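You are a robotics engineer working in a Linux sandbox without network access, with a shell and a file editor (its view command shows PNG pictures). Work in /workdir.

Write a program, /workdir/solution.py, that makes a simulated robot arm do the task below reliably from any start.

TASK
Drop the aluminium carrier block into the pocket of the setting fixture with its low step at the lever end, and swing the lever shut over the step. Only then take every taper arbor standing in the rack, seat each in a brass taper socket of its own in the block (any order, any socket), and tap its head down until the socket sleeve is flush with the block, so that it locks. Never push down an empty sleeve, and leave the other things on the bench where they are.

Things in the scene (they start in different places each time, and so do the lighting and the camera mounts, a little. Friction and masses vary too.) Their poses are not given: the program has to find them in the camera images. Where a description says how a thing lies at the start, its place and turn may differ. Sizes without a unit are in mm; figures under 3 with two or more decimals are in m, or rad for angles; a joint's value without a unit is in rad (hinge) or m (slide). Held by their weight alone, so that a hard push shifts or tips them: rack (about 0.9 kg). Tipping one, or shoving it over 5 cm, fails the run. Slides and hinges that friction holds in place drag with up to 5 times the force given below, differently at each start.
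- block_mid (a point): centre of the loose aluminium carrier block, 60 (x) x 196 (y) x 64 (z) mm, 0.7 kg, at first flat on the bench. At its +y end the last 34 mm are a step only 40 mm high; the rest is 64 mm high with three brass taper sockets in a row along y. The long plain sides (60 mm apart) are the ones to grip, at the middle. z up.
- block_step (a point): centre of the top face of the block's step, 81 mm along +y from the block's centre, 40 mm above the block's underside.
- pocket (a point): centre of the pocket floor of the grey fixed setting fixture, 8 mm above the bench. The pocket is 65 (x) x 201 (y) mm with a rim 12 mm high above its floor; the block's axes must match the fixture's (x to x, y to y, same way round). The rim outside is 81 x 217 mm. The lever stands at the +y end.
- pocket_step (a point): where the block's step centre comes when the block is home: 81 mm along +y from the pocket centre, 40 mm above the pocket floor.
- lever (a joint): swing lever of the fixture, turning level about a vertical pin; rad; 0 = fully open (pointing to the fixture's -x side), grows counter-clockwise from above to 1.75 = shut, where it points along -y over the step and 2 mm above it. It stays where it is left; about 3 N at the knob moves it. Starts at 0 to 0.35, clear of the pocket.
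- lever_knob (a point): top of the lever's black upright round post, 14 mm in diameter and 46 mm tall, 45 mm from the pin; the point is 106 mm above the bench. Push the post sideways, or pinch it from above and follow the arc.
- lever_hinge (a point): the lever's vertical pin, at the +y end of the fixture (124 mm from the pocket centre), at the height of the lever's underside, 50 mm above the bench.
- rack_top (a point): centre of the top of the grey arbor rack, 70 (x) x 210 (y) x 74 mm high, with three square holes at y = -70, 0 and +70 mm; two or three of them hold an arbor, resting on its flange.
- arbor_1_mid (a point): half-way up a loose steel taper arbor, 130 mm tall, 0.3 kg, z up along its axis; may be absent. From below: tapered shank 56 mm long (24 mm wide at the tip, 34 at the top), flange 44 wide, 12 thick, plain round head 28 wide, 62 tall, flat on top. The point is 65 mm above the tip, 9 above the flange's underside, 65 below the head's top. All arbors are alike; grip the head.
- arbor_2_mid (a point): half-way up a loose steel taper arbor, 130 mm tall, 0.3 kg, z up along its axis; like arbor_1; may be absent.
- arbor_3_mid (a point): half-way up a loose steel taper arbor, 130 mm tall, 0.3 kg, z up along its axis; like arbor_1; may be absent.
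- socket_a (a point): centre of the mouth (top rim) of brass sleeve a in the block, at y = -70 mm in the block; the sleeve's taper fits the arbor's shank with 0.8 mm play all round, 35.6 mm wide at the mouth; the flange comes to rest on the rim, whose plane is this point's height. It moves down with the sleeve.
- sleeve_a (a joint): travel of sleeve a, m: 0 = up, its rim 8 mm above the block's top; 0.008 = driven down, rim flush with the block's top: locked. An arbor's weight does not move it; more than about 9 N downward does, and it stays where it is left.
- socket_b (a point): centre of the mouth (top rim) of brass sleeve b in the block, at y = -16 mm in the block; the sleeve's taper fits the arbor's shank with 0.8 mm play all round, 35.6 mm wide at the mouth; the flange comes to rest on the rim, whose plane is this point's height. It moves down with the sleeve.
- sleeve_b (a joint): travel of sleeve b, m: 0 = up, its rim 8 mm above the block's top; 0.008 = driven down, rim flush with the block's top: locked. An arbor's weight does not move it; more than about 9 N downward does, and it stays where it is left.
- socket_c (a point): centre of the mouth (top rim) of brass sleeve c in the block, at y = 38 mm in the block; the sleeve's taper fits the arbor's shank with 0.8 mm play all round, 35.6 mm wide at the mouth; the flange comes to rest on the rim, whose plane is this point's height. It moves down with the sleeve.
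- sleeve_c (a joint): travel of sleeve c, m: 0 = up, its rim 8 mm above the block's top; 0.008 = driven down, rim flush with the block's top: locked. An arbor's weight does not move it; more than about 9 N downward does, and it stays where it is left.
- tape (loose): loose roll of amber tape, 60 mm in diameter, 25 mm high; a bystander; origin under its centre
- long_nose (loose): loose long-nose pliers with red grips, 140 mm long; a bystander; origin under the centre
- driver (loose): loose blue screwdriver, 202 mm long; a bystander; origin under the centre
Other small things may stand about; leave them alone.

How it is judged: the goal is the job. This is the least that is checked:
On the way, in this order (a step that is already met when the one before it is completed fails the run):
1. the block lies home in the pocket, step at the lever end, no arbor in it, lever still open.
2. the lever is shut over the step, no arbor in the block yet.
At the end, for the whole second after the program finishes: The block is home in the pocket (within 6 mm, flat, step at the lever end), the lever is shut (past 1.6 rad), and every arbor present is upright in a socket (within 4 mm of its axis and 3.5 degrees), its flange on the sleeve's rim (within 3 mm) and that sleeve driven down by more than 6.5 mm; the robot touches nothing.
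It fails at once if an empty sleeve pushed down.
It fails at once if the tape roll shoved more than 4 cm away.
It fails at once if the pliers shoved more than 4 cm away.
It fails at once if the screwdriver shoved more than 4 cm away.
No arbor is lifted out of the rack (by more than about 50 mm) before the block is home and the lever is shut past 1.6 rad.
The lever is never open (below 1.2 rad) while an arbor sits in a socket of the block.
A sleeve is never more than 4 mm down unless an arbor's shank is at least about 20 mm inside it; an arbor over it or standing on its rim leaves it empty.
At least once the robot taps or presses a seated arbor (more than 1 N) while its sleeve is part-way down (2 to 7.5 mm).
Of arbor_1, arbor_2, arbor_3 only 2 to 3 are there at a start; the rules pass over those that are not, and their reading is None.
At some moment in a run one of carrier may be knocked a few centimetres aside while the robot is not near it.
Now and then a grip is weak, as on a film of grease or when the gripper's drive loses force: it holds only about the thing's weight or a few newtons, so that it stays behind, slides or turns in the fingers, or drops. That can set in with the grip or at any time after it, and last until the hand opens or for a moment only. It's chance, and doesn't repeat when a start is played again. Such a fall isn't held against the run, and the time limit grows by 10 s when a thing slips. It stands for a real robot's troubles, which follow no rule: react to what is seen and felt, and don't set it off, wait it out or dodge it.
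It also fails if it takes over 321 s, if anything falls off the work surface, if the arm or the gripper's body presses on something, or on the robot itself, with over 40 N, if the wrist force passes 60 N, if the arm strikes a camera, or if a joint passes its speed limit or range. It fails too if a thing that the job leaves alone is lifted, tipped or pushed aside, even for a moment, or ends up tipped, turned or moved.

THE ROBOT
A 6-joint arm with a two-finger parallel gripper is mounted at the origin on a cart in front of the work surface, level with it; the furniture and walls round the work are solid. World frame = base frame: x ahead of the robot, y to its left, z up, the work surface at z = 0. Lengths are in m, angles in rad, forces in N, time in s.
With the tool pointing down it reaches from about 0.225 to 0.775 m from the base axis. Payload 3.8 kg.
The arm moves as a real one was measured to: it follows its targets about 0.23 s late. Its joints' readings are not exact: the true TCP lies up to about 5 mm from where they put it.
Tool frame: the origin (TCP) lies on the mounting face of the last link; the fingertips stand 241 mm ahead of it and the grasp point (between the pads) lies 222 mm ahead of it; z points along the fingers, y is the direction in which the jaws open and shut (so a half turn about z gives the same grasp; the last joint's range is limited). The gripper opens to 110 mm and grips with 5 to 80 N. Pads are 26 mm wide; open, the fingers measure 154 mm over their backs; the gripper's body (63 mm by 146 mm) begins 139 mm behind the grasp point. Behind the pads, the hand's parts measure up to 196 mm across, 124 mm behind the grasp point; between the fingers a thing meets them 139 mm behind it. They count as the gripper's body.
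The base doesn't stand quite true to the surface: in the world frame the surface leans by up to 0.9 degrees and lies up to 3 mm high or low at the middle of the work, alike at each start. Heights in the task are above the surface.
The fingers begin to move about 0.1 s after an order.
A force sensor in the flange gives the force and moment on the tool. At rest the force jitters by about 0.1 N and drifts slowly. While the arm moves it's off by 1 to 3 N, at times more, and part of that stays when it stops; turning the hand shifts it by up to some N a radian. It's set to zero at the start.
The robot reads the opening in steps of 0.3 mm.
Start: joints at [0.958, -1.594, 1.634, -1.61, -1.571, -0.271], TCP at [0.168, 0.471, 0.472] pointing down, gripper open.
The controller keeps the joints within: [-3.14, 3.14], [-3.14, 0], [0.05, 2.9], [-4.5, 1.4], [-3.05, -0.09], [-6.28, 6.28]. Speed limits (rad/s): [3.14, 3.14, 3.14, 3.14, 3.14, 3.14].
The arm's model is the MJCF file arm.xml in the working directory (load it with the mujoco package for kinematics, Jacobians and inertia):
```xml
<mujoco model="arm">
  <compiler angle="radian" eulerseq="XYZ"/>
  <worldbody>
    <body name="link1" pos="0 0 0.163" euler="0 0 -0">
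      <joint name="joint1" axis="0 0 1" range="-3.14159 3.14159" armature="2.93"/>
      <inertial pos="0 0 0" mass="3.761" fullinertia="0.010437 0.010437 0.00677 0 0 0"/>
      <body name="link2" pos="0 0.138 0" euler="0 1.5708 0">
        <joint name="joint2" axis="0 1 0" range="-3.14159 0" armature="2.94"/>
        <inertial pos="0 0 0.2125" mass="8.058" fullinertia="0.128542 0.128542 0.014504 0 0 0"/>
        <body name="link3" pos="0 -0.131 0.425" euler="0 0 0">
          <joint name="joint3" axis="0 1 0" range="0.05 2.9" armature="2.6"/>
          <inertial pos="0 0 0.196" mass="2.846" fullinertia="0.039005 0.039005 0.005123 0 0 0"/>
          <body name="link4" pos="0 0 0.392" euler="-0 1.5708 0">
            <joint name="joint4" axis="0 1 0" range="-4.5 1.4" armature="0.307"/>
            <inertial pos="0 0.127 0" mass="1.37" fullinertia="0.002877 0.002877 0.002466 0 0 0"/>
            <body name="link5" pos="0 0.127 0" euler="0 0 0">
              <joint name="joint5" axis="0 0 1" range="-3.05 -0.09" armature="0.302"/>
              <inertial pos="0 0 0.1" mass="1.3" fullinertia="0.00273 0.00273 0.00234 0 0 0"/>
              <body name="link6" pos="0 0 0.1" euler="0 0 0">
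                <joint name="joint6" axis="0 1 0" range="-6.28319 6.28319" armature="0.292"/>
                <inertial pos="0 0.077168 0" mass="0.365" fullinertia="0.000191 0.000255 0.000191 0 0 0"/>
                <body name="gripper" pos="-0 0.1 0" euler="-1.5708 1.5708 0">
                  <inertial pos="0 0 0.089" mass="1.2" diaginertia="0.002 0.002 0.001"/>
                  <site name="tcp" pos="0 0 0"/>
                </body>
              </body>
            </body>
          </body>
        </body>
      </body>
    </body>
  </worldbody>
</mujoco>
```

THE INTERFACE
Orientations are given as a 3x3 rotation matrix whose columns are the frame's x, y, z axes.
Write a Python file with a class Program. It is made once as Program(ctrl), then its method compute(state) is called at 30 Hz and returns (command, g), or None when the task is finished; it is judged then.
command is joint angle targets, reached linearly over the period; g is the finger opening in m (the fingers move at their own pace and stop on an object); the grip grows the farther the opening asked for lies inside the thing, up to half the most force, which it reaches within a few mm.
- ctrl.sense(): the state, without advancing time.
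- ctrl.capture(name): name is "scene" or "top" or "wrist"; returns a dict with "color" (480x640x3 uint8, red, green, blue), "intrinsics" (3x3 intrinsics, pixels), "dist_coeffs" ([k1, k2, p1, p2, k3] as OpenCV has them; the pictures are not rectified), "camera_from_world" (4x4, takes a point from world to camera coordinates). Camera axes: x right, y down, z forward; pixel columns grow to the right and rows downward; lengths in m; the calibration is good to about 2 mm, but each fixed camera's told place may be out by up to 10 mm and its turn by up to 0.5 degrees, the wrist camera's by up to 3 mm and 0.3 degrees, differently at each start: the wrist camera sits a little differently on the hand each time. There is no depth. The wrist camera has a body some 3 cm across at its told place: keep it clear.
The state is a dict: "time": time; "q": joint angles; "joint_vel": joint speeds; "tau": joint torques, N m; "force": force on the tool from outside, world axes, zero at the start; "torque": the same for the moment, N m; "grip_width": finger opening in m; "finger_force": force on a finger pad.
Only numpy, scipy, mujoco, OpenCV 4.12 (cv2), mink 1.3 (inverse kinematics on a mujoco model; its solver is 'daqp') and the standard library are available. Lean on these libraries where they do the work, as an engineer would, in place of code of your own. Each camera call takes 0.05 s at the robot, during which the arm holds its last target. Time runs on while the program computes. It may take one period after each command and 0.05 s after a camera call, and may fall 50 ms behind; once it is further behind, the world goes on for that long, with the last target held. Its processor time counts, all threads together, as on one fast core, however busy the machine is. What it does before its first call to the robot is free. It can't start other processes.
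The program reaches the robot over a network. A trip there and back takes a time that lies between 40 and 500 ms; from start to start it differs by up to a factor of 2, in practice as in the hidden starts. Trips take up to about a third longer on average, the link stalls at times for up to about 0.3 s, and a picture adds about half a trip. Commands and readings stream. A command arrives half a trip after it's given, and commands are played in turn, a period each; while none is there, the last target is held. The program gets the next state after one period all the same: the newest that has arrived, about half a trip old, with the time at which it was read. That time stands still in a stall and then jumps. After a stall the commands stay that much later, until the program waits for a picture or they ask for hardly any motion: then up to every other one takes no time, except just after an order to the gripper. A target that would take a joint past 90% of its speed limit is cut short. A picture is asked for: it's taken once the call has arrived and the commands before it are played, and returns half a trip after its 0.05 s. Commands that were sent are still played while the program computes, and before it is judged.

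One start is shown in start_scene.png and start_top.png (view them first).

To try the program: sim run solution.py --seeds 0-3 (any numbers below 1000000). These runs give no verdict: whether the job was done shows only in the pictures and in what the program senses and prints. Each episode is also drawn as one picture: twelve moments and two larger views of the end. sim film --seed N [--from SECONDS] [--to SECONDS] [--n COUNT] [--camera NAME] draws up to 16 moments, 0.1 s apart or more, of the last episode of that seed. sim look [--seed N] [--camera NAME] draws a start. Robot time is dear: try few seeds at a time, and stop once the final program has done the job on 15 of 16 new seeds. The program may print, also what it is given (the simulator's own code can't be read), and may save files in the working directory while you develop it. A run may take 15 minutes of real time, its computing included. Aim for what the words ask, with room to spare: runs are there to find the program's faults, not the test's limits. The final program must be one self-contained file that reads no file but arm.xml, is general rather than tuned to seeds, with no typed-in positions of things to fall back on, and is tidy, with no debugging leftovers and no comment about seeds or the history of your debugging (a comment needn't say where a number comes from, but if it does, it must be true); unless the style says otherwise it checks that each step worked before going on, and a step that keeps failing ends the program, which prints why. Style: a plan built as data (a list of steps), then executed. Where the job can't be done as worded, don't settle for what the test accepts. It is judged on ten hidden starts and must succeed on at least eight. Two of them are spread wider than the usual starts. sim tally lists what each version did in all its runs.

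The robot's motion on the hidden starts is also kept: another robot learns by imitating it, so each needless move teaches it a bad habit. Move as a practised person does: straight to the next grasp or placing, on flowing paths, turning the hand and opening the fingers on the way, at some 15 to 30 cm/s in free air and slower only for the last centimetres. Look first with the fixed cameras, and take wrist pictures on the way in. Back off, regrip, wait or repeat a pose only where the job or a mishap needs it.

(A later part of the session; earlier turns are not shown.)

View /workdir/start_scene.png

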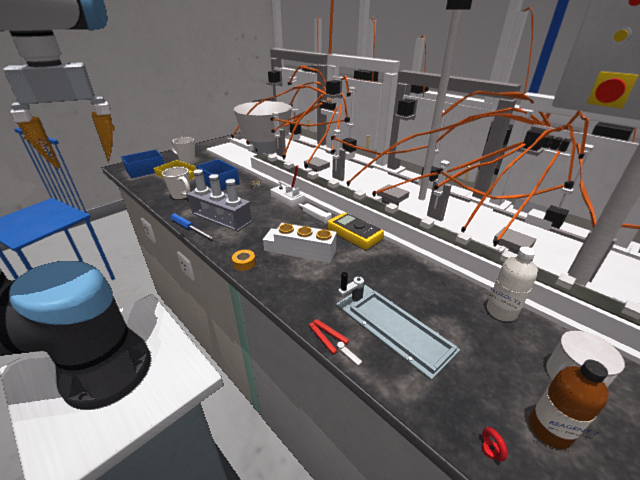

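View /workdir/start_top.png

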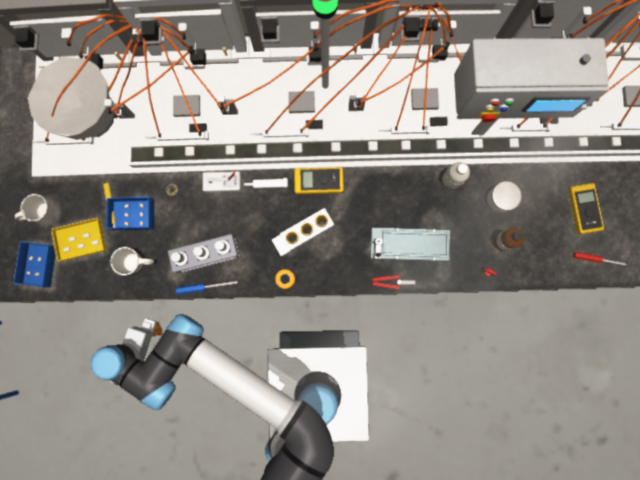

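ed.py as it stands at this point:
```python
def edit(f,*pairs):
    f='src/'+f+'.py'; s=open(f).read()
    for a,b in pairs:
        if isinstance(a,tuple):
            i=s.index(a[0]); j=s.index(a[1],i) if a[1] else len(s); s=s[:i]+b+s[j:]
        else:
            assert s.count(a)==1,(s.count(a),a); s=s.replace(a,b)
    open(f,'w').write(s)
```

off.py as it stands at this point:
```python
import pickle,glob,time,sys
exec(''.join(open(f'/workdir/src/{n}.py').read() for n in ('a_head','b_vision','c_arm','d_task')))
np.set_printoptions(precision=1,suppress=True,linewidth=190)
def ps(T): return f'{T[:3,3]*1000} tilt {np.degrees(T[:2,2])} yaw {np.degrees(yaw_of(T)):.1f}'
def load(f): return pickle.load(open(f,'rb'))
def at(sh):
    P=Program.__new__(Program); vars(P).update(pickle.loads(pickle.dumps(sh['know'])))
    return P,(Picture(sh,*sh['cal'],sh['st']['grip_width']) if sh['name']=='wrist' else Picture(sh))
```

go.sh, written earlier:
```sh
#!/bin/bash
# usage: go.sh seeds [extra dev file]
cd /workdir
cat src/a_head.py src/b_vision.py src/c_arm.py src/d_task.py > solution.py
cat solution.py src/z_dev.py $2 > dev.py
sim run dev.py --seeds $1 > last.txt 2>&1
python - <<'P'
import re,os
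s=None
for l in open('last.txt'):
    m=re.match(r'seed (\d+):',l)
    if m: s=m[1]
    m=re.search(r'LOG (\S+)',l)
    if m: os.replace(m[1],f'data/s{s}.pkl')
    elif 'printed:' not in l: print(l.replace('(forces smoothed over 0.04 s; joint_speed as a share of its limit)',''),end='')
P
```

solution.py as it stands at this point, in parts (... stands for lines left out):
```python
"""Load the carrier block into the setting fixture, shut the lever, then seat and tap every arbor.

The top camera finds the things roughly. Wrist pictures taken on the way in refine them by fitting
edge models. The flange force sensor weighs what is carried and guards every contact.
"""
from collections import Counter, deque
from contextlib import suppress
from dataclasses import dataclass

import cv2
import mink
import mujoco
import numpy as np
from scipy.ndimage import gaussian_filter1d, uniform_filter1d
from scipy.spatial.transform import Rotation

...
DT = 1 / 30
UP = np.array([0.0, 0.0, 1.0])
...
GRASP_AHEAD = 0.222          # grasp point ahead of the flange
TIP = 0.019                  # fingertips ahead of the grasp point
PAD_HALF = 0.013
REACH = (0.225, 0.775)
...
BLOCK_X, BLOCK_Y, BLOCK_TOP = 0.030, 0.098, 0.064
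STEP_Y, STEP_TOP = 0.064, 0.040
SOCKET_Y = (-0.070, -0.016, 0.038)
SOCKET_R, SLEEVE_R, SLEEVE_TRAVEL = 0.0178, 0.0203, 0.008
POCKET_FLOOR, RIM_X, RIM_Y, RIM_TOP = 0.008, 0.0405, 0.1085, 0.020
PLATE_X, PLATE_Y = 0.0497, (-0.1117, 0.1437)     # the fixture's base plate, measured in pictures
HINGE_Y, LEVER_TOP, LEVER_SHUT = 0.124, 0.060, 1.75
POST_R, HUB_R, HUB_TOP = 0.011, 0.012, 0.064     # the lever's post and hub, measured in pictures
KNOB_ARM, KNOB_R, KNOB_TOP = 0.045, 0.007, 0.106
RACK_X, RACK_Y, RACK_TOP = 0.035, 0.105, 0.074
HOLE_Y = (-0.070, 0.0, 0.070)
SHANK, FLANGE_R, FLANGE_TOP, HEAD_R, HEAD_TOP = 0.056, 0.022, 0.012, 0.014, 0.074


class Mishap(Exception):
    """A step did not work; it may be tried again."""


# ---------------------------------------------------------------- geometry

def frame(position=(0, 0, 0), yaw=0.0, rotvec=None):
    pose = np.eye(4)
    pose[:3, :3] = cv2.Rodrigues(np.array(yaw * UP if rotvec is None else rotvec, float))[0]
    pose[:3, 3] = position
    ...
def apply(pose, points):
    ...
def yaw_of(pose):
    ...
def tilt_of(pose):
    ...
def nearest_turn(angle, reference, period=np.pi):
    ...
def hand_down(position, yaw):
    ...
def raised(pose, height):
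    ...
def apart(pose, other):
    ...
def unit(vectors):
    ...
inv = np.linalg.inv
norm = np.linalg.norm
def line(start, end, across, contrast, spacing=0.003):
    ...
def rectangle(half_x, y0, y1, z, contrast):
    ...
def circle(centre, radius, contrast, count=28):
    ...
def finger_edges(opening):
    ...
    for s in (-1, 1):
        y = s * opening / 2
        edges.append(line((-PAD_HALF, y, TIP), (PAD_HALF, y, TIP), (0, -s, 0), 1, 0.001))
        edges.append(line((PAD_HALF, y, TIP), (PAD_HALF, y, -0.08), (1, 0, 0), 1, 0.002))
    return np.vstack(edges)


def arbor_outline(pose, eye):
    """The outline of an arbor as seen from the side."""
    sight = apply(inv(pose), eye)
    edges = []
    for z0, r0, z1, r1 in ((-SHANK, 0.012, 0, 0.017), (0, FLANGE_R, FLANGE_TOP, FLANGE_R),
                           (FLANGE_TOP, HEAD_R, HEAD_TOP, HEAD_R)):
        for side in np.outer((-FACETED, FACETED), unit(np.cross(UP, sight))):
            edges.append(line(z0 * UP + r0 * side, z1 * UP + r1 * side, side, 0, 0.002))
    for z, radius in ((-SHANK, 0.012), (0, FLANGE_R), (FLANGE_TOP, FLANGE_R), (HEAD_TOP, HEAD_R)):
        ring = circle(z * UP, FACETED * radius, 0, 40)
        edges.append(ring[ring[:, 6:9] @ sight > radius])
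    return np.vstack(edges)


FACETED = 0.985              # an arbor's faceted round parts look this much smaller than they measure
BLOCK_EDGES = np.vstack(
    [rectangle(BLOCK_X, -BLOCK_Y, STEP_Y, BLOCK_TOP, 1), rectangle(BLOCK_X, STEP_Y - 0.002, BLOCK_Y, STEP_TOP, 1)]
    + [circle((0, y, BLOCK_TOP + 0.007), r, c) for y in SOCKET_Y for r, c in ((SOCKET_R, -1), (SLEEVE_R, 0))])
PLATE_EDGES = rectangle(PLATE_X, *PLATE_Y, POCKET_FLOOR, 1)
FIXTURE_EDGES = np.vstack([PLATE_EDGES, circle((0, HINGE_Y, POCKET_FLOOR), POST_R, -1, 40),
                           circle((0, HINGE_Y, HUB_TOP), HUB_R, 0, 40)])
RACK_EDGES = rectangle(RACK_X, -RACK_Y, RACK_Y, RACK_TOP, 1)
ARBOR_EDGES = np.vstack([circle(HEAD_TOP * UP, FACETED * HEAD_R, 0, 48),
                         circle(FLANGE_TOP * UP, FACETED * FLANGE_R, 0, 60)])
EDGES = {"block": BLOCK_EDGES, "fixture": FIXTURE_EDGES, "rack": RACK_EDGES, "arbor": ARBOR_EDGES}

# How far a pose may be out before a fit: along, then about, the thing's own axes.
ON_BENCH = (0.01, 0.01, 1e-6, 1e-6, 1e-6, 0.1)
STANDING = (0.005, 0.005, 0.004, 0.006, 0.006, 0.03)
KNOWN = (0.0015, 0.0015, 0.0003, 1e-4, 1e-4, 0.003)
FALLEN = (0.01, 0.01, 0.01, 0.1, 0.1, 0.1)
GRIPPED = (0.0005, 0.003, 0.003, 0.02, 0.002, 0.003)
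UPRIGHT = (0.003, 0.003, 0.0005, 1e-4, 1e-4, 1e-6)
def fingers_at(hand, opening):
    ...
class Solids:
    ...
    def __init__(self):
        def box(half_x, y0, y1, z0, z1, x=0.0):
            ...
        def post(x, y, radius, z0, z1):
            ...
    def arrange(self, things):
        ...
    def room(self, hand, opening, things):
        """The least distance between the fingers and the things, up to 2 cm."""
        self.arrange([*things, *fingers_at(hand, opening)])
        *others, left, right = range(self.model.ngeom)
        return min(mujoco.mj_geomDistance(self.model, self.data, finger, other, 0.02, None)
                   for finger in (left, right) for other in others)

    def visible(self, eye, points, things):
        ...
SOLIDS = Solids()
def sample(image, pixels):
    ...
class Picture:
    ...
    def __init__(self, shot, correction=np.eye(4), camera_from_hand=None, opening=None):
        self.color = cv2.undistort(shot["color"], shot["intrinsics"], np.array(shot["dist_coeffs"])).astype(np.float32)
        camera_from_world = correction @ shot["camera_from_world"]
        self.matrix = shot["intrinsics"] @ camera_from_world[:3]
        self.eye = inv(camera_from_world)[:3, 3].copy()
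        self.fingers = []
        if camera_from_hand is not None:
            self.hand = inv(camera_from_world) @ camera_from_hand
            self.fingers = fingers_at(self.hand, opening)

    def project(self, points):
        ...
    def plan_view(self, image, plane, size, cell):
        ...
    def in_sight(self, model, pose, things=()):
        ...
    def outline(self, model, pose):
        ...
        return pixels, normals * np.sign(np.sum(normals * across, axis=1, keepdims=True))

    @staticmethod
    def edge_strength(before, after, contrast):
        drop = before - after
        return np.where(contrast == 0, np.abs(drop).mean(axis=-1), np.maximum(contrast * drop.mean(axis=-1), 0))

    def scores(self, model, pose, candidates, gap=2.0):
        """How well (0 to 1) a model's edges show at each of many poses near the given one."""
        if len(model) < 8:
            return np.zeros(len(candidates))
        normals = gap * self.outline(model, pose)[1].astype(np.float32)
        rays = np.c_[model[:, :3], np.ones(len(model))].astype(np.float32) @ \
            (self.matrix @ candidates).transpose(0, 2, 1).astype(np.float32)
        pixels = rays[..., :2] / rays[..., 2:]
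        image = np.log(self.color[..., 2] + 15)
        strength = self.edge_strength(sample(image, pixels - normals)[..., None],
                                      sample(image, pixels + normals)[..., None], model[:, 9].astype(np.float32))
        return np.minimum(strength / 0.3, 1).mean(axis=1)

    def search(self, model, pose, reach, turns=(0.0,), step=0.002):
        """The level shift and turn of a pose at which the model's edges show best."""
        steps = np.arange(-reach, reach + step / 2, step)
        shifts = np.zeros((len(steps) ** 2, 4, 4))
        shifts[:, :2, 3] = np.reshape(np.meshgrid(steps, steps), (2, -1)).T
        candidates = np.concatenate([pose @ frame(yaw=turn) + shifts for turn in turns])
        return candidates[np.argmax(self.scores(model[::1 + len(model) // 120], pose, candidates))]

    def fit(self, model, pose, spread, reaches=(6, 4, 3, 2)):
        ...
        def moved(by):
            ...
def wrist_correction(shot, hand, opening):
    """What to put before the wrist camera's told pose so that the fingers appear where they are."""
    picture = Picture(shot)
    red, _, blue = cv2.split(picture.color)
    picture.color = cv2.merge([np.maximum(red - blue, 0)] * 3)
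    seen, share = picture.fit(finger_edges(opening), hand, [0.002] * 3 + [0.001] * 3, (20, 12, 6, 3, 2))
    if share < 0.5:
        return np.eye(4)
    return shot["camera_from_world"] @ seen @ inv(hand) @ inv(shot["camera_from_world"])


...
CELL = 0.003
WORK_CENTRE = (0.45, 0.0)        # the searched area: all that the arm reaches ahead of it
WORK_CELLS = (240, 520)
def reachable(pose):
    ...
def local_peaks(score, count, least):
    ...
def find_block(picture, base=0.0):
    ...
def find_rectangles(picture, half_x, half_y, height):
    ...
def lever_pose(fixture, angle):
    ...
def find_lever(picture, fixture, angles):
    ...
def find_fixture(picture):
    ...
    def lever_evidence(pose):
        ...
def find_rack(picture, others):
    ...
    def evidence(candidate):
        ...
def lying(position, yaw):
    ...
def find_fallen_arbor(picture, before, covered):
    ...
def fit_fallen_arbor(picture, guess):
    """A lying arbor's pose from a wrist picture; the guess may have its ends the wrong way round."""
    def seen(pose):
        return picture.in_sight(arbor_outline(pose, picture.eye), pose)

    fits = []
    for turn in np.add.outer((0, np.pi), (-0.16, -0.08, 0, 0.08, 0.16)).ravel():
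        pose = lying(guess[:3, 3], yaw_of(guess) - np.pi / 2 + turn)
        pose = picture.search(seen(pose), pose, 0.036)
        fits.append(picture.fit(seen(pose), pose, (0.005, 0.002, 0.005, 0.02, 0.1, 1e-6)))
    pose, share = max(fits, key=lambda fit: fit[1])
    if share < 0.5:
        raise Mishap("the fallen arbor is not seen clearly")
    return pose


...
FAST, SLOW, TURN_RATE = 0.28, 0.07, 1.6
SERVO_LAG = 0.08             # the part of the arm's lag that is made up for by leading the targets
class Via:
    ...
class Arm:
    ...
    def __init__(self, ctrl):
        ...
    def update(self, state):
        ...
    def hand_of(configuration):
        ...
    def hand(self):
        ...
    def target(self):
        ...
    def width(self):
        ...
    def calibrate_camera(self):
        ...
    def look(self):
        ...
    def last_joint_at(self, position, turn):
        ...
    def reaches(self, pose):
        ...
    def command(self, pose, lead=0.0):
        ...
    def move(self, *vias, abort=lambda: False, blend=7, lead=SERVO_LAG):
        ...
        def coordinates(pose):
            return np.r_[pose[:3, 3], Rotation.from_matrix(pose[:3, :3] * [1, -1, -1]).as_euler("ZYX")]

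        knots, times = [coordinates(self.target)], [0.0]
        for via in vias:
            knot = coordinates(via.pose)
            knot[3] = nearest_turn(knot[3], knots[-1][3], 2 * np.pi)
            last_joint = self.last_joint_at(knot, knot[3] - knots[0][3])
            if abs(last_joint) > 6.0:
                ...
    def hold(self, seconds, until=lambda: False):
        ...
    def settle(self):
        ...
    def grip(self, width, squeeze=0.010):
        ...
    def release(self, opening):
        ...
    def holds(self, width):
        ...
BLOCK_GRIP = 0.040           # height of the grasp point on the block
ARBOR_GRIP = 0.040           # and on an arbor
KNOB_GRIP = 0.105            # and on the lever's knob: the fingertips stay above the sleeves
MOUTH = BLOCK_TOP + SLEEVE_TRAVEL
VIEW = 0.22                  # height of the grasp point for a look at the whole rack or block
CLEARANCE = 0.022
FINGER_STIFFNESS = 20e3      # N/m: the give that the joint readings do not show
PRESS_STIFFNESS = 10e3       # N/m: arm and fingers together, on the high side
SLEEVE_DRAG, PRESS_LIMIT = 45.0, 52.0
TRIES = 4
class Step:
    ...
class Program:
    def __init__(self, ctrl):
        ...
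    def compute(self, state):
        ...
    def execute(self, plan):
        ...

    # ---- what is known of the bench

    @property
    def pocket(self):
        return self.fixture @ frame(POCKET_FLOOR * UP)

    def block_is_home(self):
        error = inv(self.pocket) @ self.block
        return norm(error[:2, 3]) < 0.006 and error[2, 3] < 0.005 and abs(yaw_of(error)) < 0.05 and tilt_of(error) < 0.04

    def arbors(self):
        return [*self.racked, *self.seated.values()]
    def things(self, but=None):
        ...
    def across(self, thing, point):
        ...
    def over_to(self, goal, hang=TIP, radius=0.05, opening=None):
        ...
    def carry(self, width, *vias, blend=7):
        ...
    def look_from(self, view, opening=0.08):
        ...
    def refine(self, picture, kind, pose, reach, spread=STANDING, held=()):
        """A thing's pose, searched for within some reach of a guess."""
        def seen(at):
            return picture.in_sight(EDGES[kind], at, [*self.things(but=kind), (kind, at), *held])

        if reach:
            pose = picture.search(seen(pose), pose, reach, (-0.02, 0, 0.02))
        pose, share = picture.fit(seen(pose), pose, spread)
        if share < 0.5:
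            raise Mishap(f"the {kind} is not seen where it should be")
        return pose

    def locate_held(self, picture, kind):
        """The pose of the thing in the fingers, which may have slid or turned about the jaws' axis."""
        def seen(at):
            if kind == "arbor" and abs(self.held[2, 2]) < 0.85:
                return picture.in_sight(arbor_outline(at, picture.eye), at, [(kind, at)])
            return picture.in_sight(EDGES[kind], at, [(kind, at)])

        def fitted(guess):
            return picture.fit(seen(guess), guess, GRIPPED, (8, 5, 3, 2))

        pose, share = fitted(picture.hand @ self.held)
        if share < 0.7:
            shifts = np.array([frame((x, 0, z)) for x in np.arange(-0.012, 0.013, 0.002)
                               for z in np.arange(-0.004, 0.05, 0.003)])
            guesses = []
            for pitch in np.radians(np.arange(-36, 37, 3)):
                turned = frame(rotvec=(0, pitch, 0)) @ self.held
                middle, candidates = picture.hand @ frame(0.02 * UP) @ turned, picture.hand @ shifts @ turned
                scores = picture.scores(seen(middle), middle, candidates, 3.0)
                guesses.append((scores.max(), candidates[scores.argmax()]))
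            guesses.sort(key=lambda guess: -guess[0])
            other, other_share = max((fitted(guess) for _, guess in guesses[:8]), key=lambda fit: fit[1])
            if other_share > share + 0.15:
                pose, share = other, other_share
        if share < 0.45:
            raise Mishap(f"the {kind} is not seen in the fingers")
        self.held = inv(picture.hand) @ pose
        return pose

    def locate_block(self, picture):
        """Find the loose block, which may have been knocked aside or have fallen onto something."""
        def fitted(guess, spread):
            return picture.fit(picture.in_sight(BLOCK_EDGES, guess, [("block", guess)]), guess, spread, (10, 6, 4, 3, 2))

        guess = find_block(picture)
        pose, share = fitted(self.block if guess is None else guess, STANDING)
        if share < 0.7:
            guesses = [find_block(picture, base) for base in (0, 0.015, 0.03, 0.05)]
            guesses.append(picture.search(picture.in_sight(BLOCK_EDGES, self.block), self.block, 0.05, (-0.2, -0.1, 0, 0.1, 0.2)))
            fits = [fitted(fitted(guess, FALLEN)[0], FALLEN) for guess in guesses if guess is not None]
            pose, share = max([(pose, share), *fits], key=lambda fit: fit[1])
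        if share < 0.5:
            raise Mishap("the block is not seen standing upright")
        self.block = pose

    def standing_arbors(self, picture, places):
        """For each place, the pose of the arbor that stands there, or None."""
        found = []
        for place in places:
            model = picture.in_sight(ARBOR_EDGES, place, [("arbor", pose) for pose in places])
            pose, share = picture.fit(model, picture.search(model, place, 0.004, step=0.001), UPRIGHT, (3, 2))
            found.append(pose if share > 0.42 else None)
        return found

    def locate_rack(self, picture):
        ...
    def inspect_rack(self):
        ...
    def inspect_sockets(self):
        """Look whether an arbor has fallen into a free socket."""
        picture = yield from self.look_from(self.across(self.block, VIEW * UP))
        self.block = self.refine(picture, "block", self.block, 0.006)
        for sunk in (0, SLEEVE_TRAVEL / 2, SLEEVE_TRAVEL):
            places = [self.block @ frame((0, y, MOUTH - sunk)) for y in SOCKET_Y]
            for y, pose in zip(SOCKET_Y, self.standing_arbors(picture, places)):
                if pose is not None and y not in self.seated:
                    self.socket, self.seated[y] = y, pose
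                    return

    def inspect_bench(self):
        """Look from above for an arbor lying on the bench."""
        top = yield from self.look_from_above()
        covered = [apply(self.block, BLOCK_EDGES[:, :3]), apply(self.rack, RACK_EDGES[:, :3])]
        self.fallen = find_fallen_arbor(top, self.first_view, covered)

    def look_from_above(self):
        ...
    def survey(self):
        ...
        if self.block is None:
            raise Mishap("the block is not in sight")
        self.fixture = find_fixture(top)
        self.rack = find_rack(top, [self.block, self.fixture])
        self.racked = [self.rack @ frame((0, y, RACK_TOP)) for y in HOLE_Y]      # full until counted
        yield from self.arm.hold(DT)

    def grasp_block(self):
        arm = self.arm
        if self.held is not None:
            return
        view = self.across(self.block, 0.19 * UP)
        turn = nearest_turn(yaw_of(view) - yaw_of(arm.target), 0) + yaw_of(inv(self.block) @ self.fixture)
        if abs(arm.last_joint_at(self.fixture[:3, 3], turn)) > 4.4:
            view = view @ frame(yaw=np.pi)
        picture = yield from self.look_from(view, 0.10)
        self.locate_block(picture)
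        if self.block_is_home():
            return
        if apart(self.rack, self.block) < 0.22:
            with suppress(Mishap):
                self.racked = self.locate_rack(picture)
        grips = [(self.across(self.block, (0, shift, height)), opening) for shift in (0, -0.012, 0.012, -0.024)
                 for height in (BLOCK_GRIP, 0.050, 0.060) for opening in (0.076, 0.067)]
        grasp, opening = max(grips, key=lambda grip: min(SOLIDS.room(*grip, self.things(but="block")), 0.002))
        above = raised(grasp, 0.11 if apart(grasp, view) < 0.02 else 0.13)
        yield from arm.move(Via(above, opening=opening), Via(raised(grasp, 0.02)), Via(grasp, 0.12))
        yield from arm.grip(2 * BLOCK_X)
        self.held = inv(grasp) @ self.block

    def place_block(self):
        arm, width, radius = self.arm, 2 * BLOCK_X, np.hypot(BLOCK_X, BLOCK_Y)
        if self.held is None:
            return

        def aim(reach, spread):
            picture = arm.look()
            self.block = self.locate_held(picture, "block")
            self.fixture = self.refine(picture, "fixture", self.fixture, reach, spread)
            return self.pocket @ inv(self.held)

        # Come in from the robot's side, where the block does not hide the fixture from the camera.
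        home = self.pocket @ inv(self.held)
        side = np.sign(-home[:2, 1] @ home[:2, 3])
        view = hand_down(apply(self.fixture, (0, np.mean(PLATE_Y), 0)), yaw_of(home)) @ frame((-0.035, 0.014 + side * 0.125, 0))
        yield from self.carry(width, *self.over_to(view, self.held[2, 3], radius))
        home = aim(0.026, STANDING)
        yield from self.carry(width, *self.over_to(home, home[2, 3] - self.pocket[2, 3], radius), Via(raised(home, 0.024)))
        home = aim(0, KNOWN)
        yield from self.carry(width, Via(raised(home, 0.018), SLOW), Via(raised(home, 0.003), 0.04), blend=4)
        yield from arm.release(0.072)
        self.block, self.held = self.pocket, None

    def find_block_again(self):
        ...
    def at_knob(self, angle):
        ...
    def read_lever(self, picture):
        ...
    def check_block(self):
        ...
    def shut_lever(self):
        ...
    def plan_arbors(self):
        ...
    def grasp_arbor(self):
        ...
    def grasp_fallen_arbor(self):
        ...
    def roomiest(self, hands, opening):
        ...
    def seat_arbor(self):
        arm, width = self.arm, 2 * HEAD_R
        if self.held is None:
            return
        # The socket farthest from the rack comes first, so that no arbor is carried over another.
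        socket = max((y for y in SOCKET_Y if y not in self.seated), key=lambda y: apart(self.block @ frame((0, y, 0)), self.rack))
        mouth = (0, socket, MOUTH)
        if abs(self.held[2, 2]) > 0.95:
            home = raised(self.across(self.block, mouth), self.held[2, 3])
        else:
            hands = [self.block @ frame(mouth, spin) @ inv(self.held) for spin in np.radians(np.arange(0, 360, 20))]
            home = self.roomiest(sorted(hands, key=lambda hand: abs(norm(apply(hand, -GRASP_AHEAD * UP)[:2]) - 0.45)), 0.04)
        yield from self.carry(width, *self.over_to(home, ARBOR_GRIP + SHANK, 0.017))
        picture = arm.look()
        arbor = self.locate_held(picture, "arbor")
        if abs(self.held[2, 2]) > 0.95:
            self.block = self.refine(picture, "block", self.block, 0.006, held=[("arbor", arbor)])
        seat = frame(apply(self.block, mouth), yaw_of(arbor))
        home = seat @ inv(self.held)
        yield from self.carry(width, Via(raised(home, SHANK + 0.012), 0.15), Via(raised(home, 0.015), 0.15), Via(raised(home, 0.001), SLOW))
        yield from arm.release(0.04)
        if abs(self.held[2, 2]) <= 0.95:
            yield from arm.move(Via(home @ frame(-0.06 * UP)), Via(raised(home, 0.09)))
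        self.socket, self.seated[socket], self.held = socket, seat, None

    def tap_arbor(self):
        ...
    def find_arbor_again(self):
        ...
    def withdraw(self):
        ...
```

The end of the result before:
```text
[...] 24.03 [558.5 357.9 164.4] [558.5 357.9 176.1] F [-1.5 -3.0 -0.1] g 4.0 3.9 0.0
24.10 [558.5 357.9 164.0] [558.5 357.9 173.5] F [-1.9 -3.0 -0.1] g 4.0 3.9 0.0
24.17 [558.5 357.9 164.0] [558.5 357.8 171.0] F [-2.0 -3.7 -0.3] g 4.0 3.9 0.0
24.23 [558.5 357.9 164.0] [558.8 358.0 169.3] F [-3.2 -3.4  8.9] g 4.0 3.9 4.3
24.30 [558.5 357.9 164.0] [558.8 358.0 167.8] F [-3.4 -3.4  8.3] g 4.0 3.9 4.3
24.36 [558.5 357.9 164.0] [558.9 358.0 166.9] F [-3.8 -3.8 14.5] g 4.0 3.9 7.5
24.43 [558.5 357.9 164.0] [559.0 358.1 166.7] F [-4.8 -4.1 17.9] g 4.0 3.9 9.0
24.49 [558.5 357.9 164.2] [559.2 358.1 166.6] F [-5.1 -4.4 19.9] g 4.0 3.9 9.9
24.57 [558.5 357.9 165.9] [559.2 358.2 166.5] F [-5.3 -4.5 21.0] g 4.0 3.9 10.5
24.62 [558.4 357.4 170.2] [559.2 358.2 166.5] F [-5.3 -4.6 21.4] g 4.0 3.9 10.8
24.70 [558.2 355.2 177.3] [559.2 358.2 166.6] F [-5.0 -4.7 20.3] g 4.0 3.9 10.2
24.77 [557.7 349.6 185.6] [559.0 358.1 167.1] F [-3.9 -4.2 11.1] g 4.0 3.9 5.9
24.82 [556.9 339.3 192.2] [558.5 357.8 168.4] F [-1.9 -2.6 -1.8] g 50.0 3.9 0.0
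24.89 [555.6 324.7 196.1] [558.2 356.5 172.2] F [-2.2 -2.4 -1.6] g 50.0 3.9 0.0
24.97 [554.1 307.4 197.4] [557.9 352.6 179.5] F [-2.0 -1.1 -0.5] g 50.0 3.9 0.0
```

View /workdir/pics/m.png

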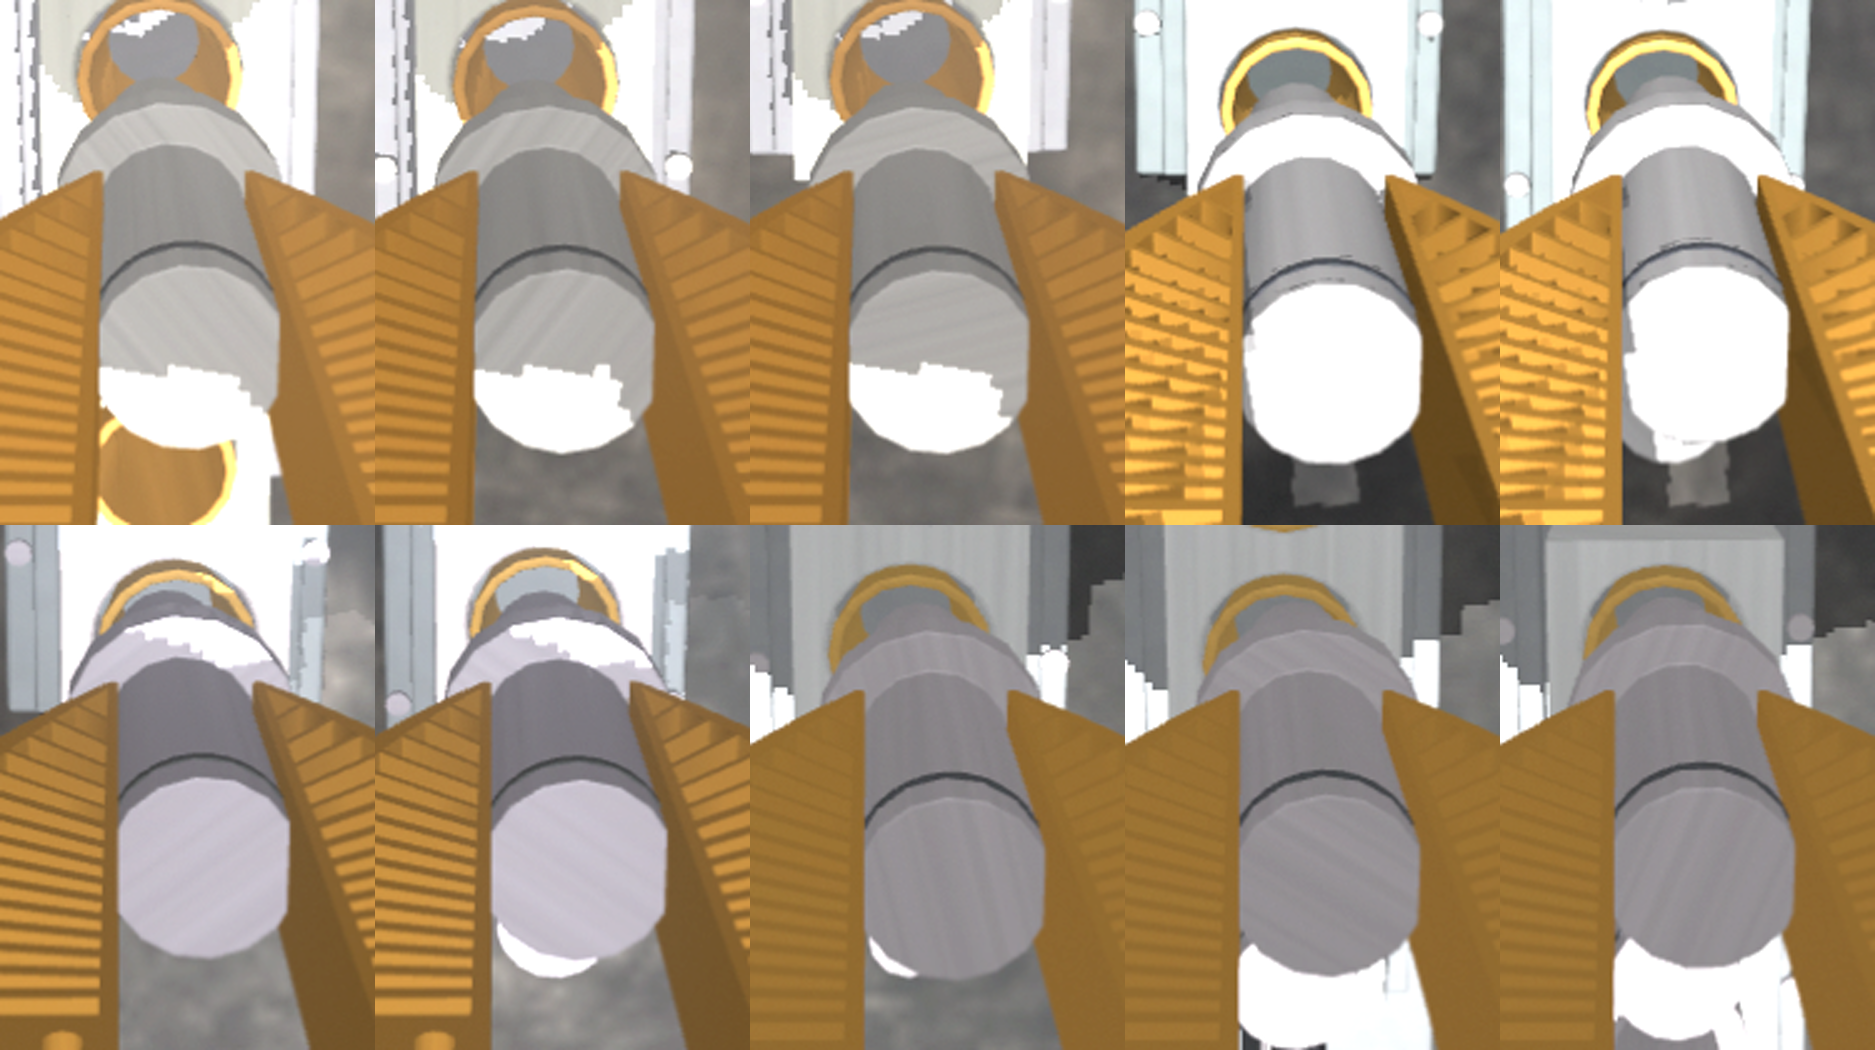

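```bash
cd /workdir; python - <<'E'
from ed import edit
edit('a_head',("\n\n\nclass Mishap","\nGROOVE = (0.0640, 0.0670)    # a dark ring round the head, measured in pictures\n\n\nclass Mishap"))
edit('b_vision',
("def arbor_outline(",'''def arbor_edges(pose, eye):
    """The rings of an arbor as seen from above: its top faces are brighter than its sides."""
    sight = apply(inv(pose), eye)
    edges = []
    for z, radius, contrast, all_round in ((HEAD_TOP, HEAD_R, 1, True), (GROOVE[1], HEAD_R, 1, False),
                                           (GROOVE[0], HEAD_R, -1, False), (FLANGE_TOP, HEAD_R, -1, False),
                                           (FLANGE_TOP, FLANGE_R, 1, True), (0, FLANGE_R, 0, False)):
        ring = circle(z * UP, FACETED * radius, contrast, 48)
        facing = ring[:, 6:9] @ sight - radius > 0.12 * (sight[2] - z)
        ring[~facing, 9] = 0
        edges.append(ring[facing | all_round])
    return np.vstack(edges)


def arbor_outline('''),
(', "arbor": ARBOR_EDGES}','}'),
("up to 2 cm","up to 4 cm"),("other, 0.02, None","other, 0.04, None"),
("def search(self, model, pose, reach, turns=(0.0,), step=0.002):","def search(self, model, pose, reach, turns=(0.0,), step=0.002, gaps=(2.0,)):"),
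("        return candidates[np.argmax(self.scores(model[::1 + len(model) // 120], pose, candidates))]","        sparse = model[::1 + len(model) // 120]\n        return candidates[np.argmax(sum(self.scores(sparse, pose, candidates, gap) for gap in gaps))]"))
edit('c_arm',("            if abs(last_joint) > 6.0:","            if abs(last_joint) > (3.5 if abs(knot[3] - knots[-1][3]) > 2.0 else 6.0):"))
edit('d_task',
("reach, (-0.02, 0, 0.02))","reach, (-0.02, 0, 0.02), gaps=(2.0, 8.0) if reach > 0.01 else (2.0,))"),
(("    def locate_held","    def locate_block"),'''    def locate_held(self, picture, kind):
        """The pose of the thing in the fingers: where it was gripped, or else slid, or else turned too."""
        def seen(at):
            edges = BLOCK_EDGES if kind == "block" else (arbor_outline if self.aslant else arbor_edges)(at, picture.eye)
            return picture.in_sight(edges, at, [(kind, at)])

        def best_fit(slides, pitches, reach):
            shifts = np.array([frame((x, 0, 0)) for x in np.arange(-reach, reach, 0.0006)])
            guesses = []
            for slide, pitch in product(slides, np.radians(pitches)):
                moved = frame(rotvec=(0, pitch, 0)) @ frame(slide * UP) @ self.held
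                middle, candidates = picture.hand @ moved, picture.hand @ shifts @ moved
                scores = picture.scores(seen(middle), middle, candidates, clear=0.12)
                guesses.append((scores.max(), candidates[scores.argmax()]))
            guesses.sort(key=lambda guess: -guess[0])
            reaches = (8, 5, 3, 2) if kind == "block" else (4, 3, 2)
            return max((picture.fit(seen(guess), guess, GRIPPED, reaches) for _, guess in guesses[:6]), key=lambda fit: fit[1])

        slides = np.arange(0, 0.05, 0.006)
        pose, share = best_fit([0], [0], 0.004)
        for pitches in ([0], np.arange(-36, 37, 3)):
            if share < 0.7:
                other, other_share = best_fit(slides, pitches, 0.008)
                if other_share > max(0.7, share + 0.2):
                    pose, share = other, other_share
        if share < 0.45:
            raise Mishap(f"the {kind} is not seen in the fingers")
        self.held = inv(picture.hand) @ pose
        return pose

'''),
("    def block_is_home",'''    @property
    def aslant(self):
        """Whether the held thing's axis is far from the hand's."""
        return abs(self.held[2, 2]) < 0.85

    def block_is_home'''),
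("        if share < 0.7:\n            guesses = [find_block","        if share < 0.85:\n            guesses = [find_block"),
("            pose, share = max([(pose, share), *fits], key=lambda fit: fit[1])","            pose, share = max([(pose, share + 0.05), *fits], key=lambda fit: fit[1])"),
("        if share < 0.5:\n            raise Mishap(\"the block is not seen standing","        if share < 0.6:\n            raise Mishap(\"the block is not seen standing"),
("guesses = [find_block(picture, base) for base in (0, 0.015, 0.03, 0.05)]","guesses = [guess, *(find_block(picture, base) for base in (0.02, 0.04))]"),
("picture.in_sight(ARBOR_EDGES, place,","picture.in_sight(arbor_edges(place, picture.eye), place,"),
(("        for sunk in","    def inspect_bench"),'''        for y in set(SOCKET_Y) - set(self.seated):
            rim = circle((0, y, MOUTH), SOCKET_R, 0)[None, :, :3]
            red, _, blue = sample(picture.color, picture.project(apply(self.block, rim)))[0].T
            if np.mean(red > 1.6 * blue) > 0.25:     # bare brass
                continue
            for sunk in (0, SLEEVE_TRAVEL / 2, SLEEVE_TRAVEL):
                pose, = self.standing_arbors(picture, [self.block @ frame((0, y, MOUTH - sunk))])
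                if pose is not None:
                    self.socket, self.seated[y] = y, pose
                    return

'''),
(("        view = self.across(self.block, 0.19","        yield from arm.grip(2 * BLOCK_X)"),'''        # The camera goes to the step's end, from where it sees most of the pocket later on.
        yaw = yaw_of(self.block) - np.pi / 2
        picture = yield from self.look_from(hand_down((*self.block[:2, 3], 0.19), yaw), 0.10)
        self.locate_block(picture)
        if self.block_is_home():
            return
        grasp, opening = self.choose_block_grip(picture)
        above = raised(grasp, 0.11 if apart(grasp, picture.hand) < 0.02 else 0.135)
        yield from arm.move(Via(above, opening=opening), Via(raised(grasp, 0.02)), Via(grasp, 0.12))
'''),
("    def grasp_block(",'''    def choose_block_grip(self, picture):
        """A hand pose and an opening: low and at the block's middle, unless a neighbour leaves no room there."""
        grips = [(self.across(self.block, (0, shift, height)), opening) for shift, height, opening in
                 product((0, -0.012, 0.012, -0.024, 0.024, -0.04, 0.04), (BLOCK_GRIP, 0.050, 0.060), (0.076, 0.067))]
        if SOLIDS.room(*grips[0], [("rack", self.rack)]) < 0.035:
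            with suppress(Mishap):
                self.racked = self.locate_rack(picture)
        if SOLIDS.room(*grips[0], [("lever", lever_pose(self.fixture, self.lever))]) < 0.035:
            with suppress(Mishap):
                self.fixture = self.refine(picture, "fixture", self.fixture, 0.026)
                self.read_lever(picture)
        rooms = [min(SOLIDS.room(*grip, self.things(but="block")), 0.002) for grip in grips]
        if max(rooms) < -0.006:
            raise Mishap("there is no room for the fingers")
        return grips[np.argmax(rooms)]

    def grasp_block('''),
("np.hypot(BLOCK_X, BLOCK_Y)\n","np.hypot(BLOCK_X, BLOCK_Y) + 0.01\n"),
(("        # Come in from","        yield from self.carry(width, *self.over_to(view"),'''        # Come in a little to one side, where the block does not hide the fixture from the camera.
        view = hand_down(apply(self.fixture, (0.07, 0.035, 0)), yaw_of(self.fixture) - np.pi / 2)
'''),
("home = aim(0, KNOWN)","home = aim(0.004, KNOWN)"),
("arm.release(0.072)","arm.release(0.069)"),
("        if abs(self.held[2, 2]) > 0.95:\n            home","        if not self.aslant:\n            home"),
("        if abs(self.held[2, 2]) > 0.95:\n            self.block","        if not self.aslant:\n            self.block"),
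(("        yield from self.carry(width, Via(raised(home, SHANK","            yield from arm.move(Via(home @"),'''        vias = [Via(raised(home, SHANK + 0.012), 0.15)]
        if abs(self.held[2, 2]) < 0.998:     # not gripped straight: feel whether the tip has found the mouth
            arm.trace.clear()
            yield from self.carry(width, *vias, Via(raised(home, SHANK - 0.003), 0.04))
            yield from arm.settle()
            forces = np.array(arm.trace)[:, 1]
            if np.median(forces[-3:]) - np.median(forces) > 4:
                raise Mishap("its tip stands on the sleeve's rim")
            vias = []
        # The grip is eased near the seat, so that the socket can straighten the arbor.
        yield from self.carry(width, *vias, Via(raised(home, 0.04), 0.15), Via(raised(home, 0.015), 0.15, width - 0.002),
                              Via(raised(home, 0.001), SLOW))
        yield from arm.release(0.04)
        if self.aslant:
'''))
edit('a_head',("import dataclass\n","import dataclass\nfrom itertools import product\n"))
edit('b_vision',("def scores(self, model, pose, candidates, gap=2.0):","def scores(self, model, pose, candidates, gap=2.0, clear=0.3):"),
("strength / 0.3","strength / clear"),
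("        image = np.log(self.color[..., 2] + 15)\n",""),
("sample(image, pixels - normals)[..., None],\n                                      sample(image,","sample(self.shade, pixels - normals)[..., None],\n                                      sample(self.shade,"),
("        camera_from_world = correction","        self.shade = np.log(self.color[..., 2] + 15)     # in blue, brass is dark and bare metal bright\n        camera_from_world = correction"))
E
cat > t8.py <<'E'
from off import *
for f in sys.argv[1:]:
    for sh in load(f)['shots']:
        k=sh['know']
        if sh['name']!='wrist' or k.get('rack') is None: continue
        P,p=at(sh)
        if k.get('held') is not None and sh['st']['finger_force']>5:
            kind='arbor' if sh['st']['grip_width']<.04 else 'block'
            h=P.held; o=[]
            for D in (frame(),frame((0,0,-.02)),frame((0,0,-.008)),frame((0,0,-.012))@frame(rotvec=(0,.2,0))):
                P.held=D@h; t=time.process_time()
                try: P.locate_held(p,kind); o.append('%s %.1f (%.2fs)'%(P.held[:3,3]*1000,np.degrees(P.held[0,2]),time.process_time()-t))
                except Mishap: o.append('MISS')
            print(f,kind,*o,sep=' | ')
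        elif apart(p.hand,P.rack)<.03:
            pl=P.locate_rack(p); o=[]
            for place in pl:
                m=p.in_sight(arbor_edges(place,p.eye),place,[('arbor',q) for q in pl]); T,s=p.fit(m,p.search(m,place,.004,step=.001),UPRIGHT,(3,2)); o.append('%.2f %s'%(s,(inv(place)@T)[:2,3]*1000))
            print(f,'RACK',*o)
E
python t8.py keep/a?.pkl data/s3.pkl
```

```text
keep/a1.pkl | block | [ 0.1  0.  41.8] -0.2 (0.02s) | [ 0.1  0.  41.9] -0.2 (0.12s) | [ 0.1  0.  41.8] -0.2 (0.02s) | [ 0.4  0.  41.8] -0.5 (0.12s)
keep/a1.pkl | block | [ 0.2  0.  42. ] -0.3 (0.02s) | [ 0.2  0.  42. ] -0.3 (0.12s) | [ 0.2  0.  41.9] -0.3 (0.02s) | [ 0.4  0.  41.9] -0.6 (0.11s)
keep/a1.pkl RACK 0.88 [-0.   0.1] 0.77 [-0.3  0.3] 0.85 [-1.2  0.1]
keep/a1.pkl | arbor | [-0.8 -0.  42. ] -0.0 (0.01s) | [-0.8 -0.  41.9] -0.0 (0.07s) | [-2.4  0.2 35. ] -0.7 (0.01s) | [-0.8 -0.  42.1] -0.0 (0.53s)
keep/a1.pkl | arbor | [-0.1 -0.  42.1] -0.1 (0.01s) | [-0.3  0.  41.4] -0.1 (0.07s) | [-0.9  0.1 38.7] -0.4 (0.01s) | [ 0.  -0.  42.6] 0.0 (0.63s)
keep/a1.pkl | arbor | [ 0.1 -0.  42.4] -0.1 (0.01s) | [ 0.1 -0.  42.2] -0.1 (0.07s) | [-1.6  0.3 34.6] -0.9 (0.01s) | [12.3  0.2 38.2] -11.5 (0.06s)
keep/a2.pkl | block | [ 0.6 -0.1 40.6] -0.9 (0.02s) | [ 0.6 -0.1 40.6] -0.9 (0.13s) | [ 0.6 -0.1 40.6] -0.9 (0.02s) | [ 0.8 -0.1 40.5] -1.1 (0.12s)
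keep/a2.pkl | block | [ 0.7 -0.1 40.6] -1.0 (0.02s) | [ 0.7 -0.1 40.6] -1.0 (0.14s) | [ 0.7 -0.1 40.6] -1.0 (0.02s) | [ 0.9 -0.1 40.5] -1.2 (0.13s)
keep/a2.pkl RACK 0.91 [ 0.7 -0.3] 0.87 [ 0.6 -0.3] 0.61 [0.5 0.7]
keep/a2.pkl | arbor | [ 0.4 -0.1 41.9] 0.4 (0.01s) | [ 0.3 -0.1 41.7] 0.3 (0.07s) | [ 0.2 -0.1 41.2] 0.3 (0.01s) | [ 0.5 -0.2 42.3] 0.4 (0.79s)
keep/a2.pkl | arbor | [-0.3 -0.2 46.5] 0.3 (0.01s) | [-0.  -0.2 47.8] 0.5 (0.08s) | [-0.  -0.2 47.8] 0.5 (0.08s) | [ 0.  -0.3 48.2] 0.5 (0.58s)
keep/a2.pkl | arbor | [-0.1 -0.2 41. ] 0.4 (0.01s) | [ 0.  -0.2 41.5] 0.5 (0.07s) | [-1.6  0.1 34.3] -0.3 (0.01s) | [ 0.1 -0.2 41.8] 0.6 (0.54s)
keep/a4.pkl | block | [ 1.   0.  40.7] -1.0 (0.02s) | [ 1.   0.  40.8] -1.0 (0.13s) | [ 1.   0.  40.7] -1.0 (0.02s) | [ 1.1  0.  40.7] -1.2 (0.12s)
keep/a4.pkl | block | [ 1.2  0.1 40.9] -1.2 (0.02s) | [ 1.2  0.1 40.9] -1.2 (0.13s) | [ 1.2  0.1 40.9] -1.2 (0.12s) | [ 1.2  0.1 40.9] -1.2 (0.69s)
keep/a4.pkl RACK 0.14 [-1.4  2.5] 0.85 [ 1.  -0.9] 0.82 [1.4 0.4]
keep/a4.pkl | arbor | [-0.8 -0.1 41.5] 0.4 (0.01s) | [-1.  -0.1 40.7] 0.4 (0.08s) | [-1.  -0.1 40.7] 0.4 (0.01s) | [-0.8 -0.1 41.5] 0.5 (0.57s)
keep/a4.pkl | arbor | [-0.6 -0.1 40.9] 0.5 (0.01s) | [-0.6 -0.1 40.7] 0.4 (0.09s) | [-2.   0.3 34.4] -0.2 (0.01s) | [-0.7 -0.  40.4] 0.4 (0.62s)
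data/s3.pkl | block | [-0.6 -0.  40.7] -0.0 (0.03s) | [-0.6 -0.  40.6] -0.0 (0.20s) | [-0.7 -0.  40.7] 0.0 (0.03s) | [-0.5 -0.  40.7] -0.2 (1.06s)
data/s3.pkl | block | [-0.6  0.  40.7] -0.1 (0.02s) | [-0.6  0.  40.7] -0.1 (0.12s) | [-0.6  0.  40.7] -0.1 (0.02s) | [-0.4  0.  40.7] -0.3 (0.68s)
data/s3.pkl RACK 0.85 [-1.5  0.7] 0.83 [-0.7 -0.1] 0.77 [-0.7 -1.1]
data/s3.pkl | arbor | [ 0.9 -0.2 42.1] 0.2 (0.01s) | [ 0.8 -0.2 41.9] 0.2 (0.07s) | [-0.9  0.2 34.1] -0.7 (0.01s) | [ 0.9 -0.2 42.1] 0.2 (0.52s)
data/s3.pkl | arbor | [ 0.7 -0.2 42.6] 0.2 (0.01s) | [ 0.7 -0.2 42.4] 0.2 (0.07s) | [-1.   0.2 34.9] -0.7 (0.01s) | [ 0.7 -0.2 42.6] 0.2 (0.52s)
data/s3.pkl | arbor | [-0.4 -0.2 42.7] 0.2 (0.01s) | [-0.3 -0.2 43. ] 0.2 (0.07s) | [-2.2  0.2 34.8] -0.7 (0.01s) | [-0.3 -0.2 43.2] 0.3 (0.51s)
```

```bash
cd /workdir; python - <<'E'
from ed import edit
edit('d_task',
(("        slides = np.arange","        if share < 0.45"),'''        pose, share = best_fit(np.arange(0, 0.05, 0.003), [0], 0.004)
        if share < 0.8:
            turned, turned_share = best_fit(np.arange(0, 0.05, 0.006), np.arange(-36, 37, 3), 0.008)
            if turned_share > max(0.75, share + 0.15):
                pose, share = turned, turned_share
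'''),("where it was gripped, or else slid, or else turned too.","which may have slid down or even turned about the jaws' axis."),("in the fingers: which","in the fingers, which"))
E
python t8.py keep/a?.pkl data/s3.pkl | grep arbor; time ./go.sh 1-4 inj1.py
```

```text
keep/a1.pkl | arbor | [-0.8 -0.  42. ] -0.0 (0.08s) | [-0.8 -0.  41.9] -0.0 (0.08s) | [-0.8 -0.  41.9] -0.0 (0.08s) | [-0.8 -0.  42.1] -0.0 (0.64s)
keep/a1.pkl | arbor | [-0.1 -0.  42.1] -0.1 (0.09s) | [-0.2 -0.  41.7] -0.1 (0.09s) | [-0.2 -0.  41.7] -0.1 (0.10s) | [ 0.  -0.  42.6] 0.0 (0.71s)
keep/a1.pkl | arbor | [ 0.1 -0.  42.4] -0.1 (0.08s) | [ 0.  0. 42.] -0.1 (0.09s) | [ 0.  0. 42.] -0.1 (0.09s) | [ 0.3 -0.  42.9] 0.0 (0.68s)
keep/a2.pkl | arbor | [ 0.5 -0.2 42.3] 0.4 (0.08s) | [ 0.5 -0.2 42.4] 0.4 (0.10s) | [ 0.5 -0.2 42.4] 0.4 (0.11s) | [ 0.5 -0.2 42.3] 0.4 (0.73s)
keep/a2.pkl | arbor | [ 0.  -0.3 48.2] 0.5 (0.09s) | [ 0.1 -0.3 48.3] 0.6 (0.08s) | [ 0.1 -0.3 48.3] 0.6 (0.09s) | [ 0.  -0.3 48.2] 0.5 (0.64s)
keep/a2.pkl | arbor | [-0.  -0.2 41.4] 0.5 (0.13s) | [ 0.  -0.2 41.5] 0.5 (0.12s) | [ 0.  -0.2 41.5] 0.5 (0.09s) | [ 0.1 -0.2 41.8] 0.6 (0.81s)
keep/a4.pkl | arbor | [-0.8 -0.1 41.5] 0.4 (0.09s) | [-0.9 -0.1 41. ] 0.4 (0.08s) | [-0.9 -0.1 41. ] 0.4 (0.08s) | [-0.8 -0.1 41.5] 0.5 (0.71s)
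keep/a4.pkl | arbor | [-0.6 -0.1 40.9] 0.5 (0.10s) | [-0.7 -0.  40.4] 0.4 (0.09s) | [-0.7 -0.  40.4] 0.4 (0.12s) | [-0.7 -0.  40.4] 0.4 (0.55s)
data/s3.pkl | arbor | [ 0.9 -0.2 42.3] 0.2 (0.08s) | [ 0.9 -0.2 42.2] 0.2 (0.09s) | [ 0.9 -0.2 42.2] 0.2 (0.13s) | [ 0.9 -0.2 42.1] 0.2 (0.93s)
data/s3.pkl | arbor | [ 0.8 -0.2 42.8] 0.2 (0.09s) | [ 0.6 -0.1 42.2] 0.1 (0.10s) | [ 0.6 -0.1 42.2] 0.1 (0.13s) | [ 0.7 -0.2 42.6] 0.2 (0.87s)
data/s3.pkl | arbor | [-0.4 -0.2 42.9] 0.2 (0.14s) | [-0.4 -0.2 42.7] 0.2 (0.12s) | [-0.4 -0.2 42.7] 0.2 (0.10s) | [-0.3 -0.2 43.2] 0.3 (0.65s)
seed 1: ran (60.25 s, 1.5 s of it while the program computed)
  peaks : {'wrist_N': 25.04, 'joint_speed': 0.83}
      8.3 s  drop the block into the pocket: the fixture is not seen where it should be
     22.1 s  seat arbor 1: it slipped out of the fingers
     58.9 s  withdraw and check the job: done
seed 2: ran (13.52 s, 0.42 s of it while the program computed)
  peaks : {'wrist_N': 10.14, 'joint_speed': 0.6}
      6.4 s  drop the block into the pocket: it slipped out of the fingers
     10.4 s  find the block again: the block is not seen standing upright
     12.0 s  find the block again: the block is not seen standing upright
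    Giving up: could not find the block again in 2 tries: the block is not seen standing upright.
seed 3: ran (16.02 s, 0.44 s of it while the program computed)
  peaks : {'wrist_N': 12.83, 'joint_speed': 0.6}
     11.4 s  see the block home: it does not lie flat in the pocket
     14.7 s  see the block home: it does not lie flat in the pocket
    Giving up: could not see the block home in 2 tries: it does not lie flat in the pocket.
seed 4: ran (12.86 s, 0.53 s of it while the program computed)
  peaks : {'wrist_N': 9.55, 'joint_speed': 0.64}
      8.9 s  drop the block into the pocket: the fixture is not seen where it should be
     11.5 s  drop the block into the pocket: the fixture is not seen where it should be
    Giving up: could not drop the block into the pocket in 2 tries: the fixture is not seen where it should be.
4 run

real	3m54.889s
user	0m1.157s
sys	0m0.308s
```

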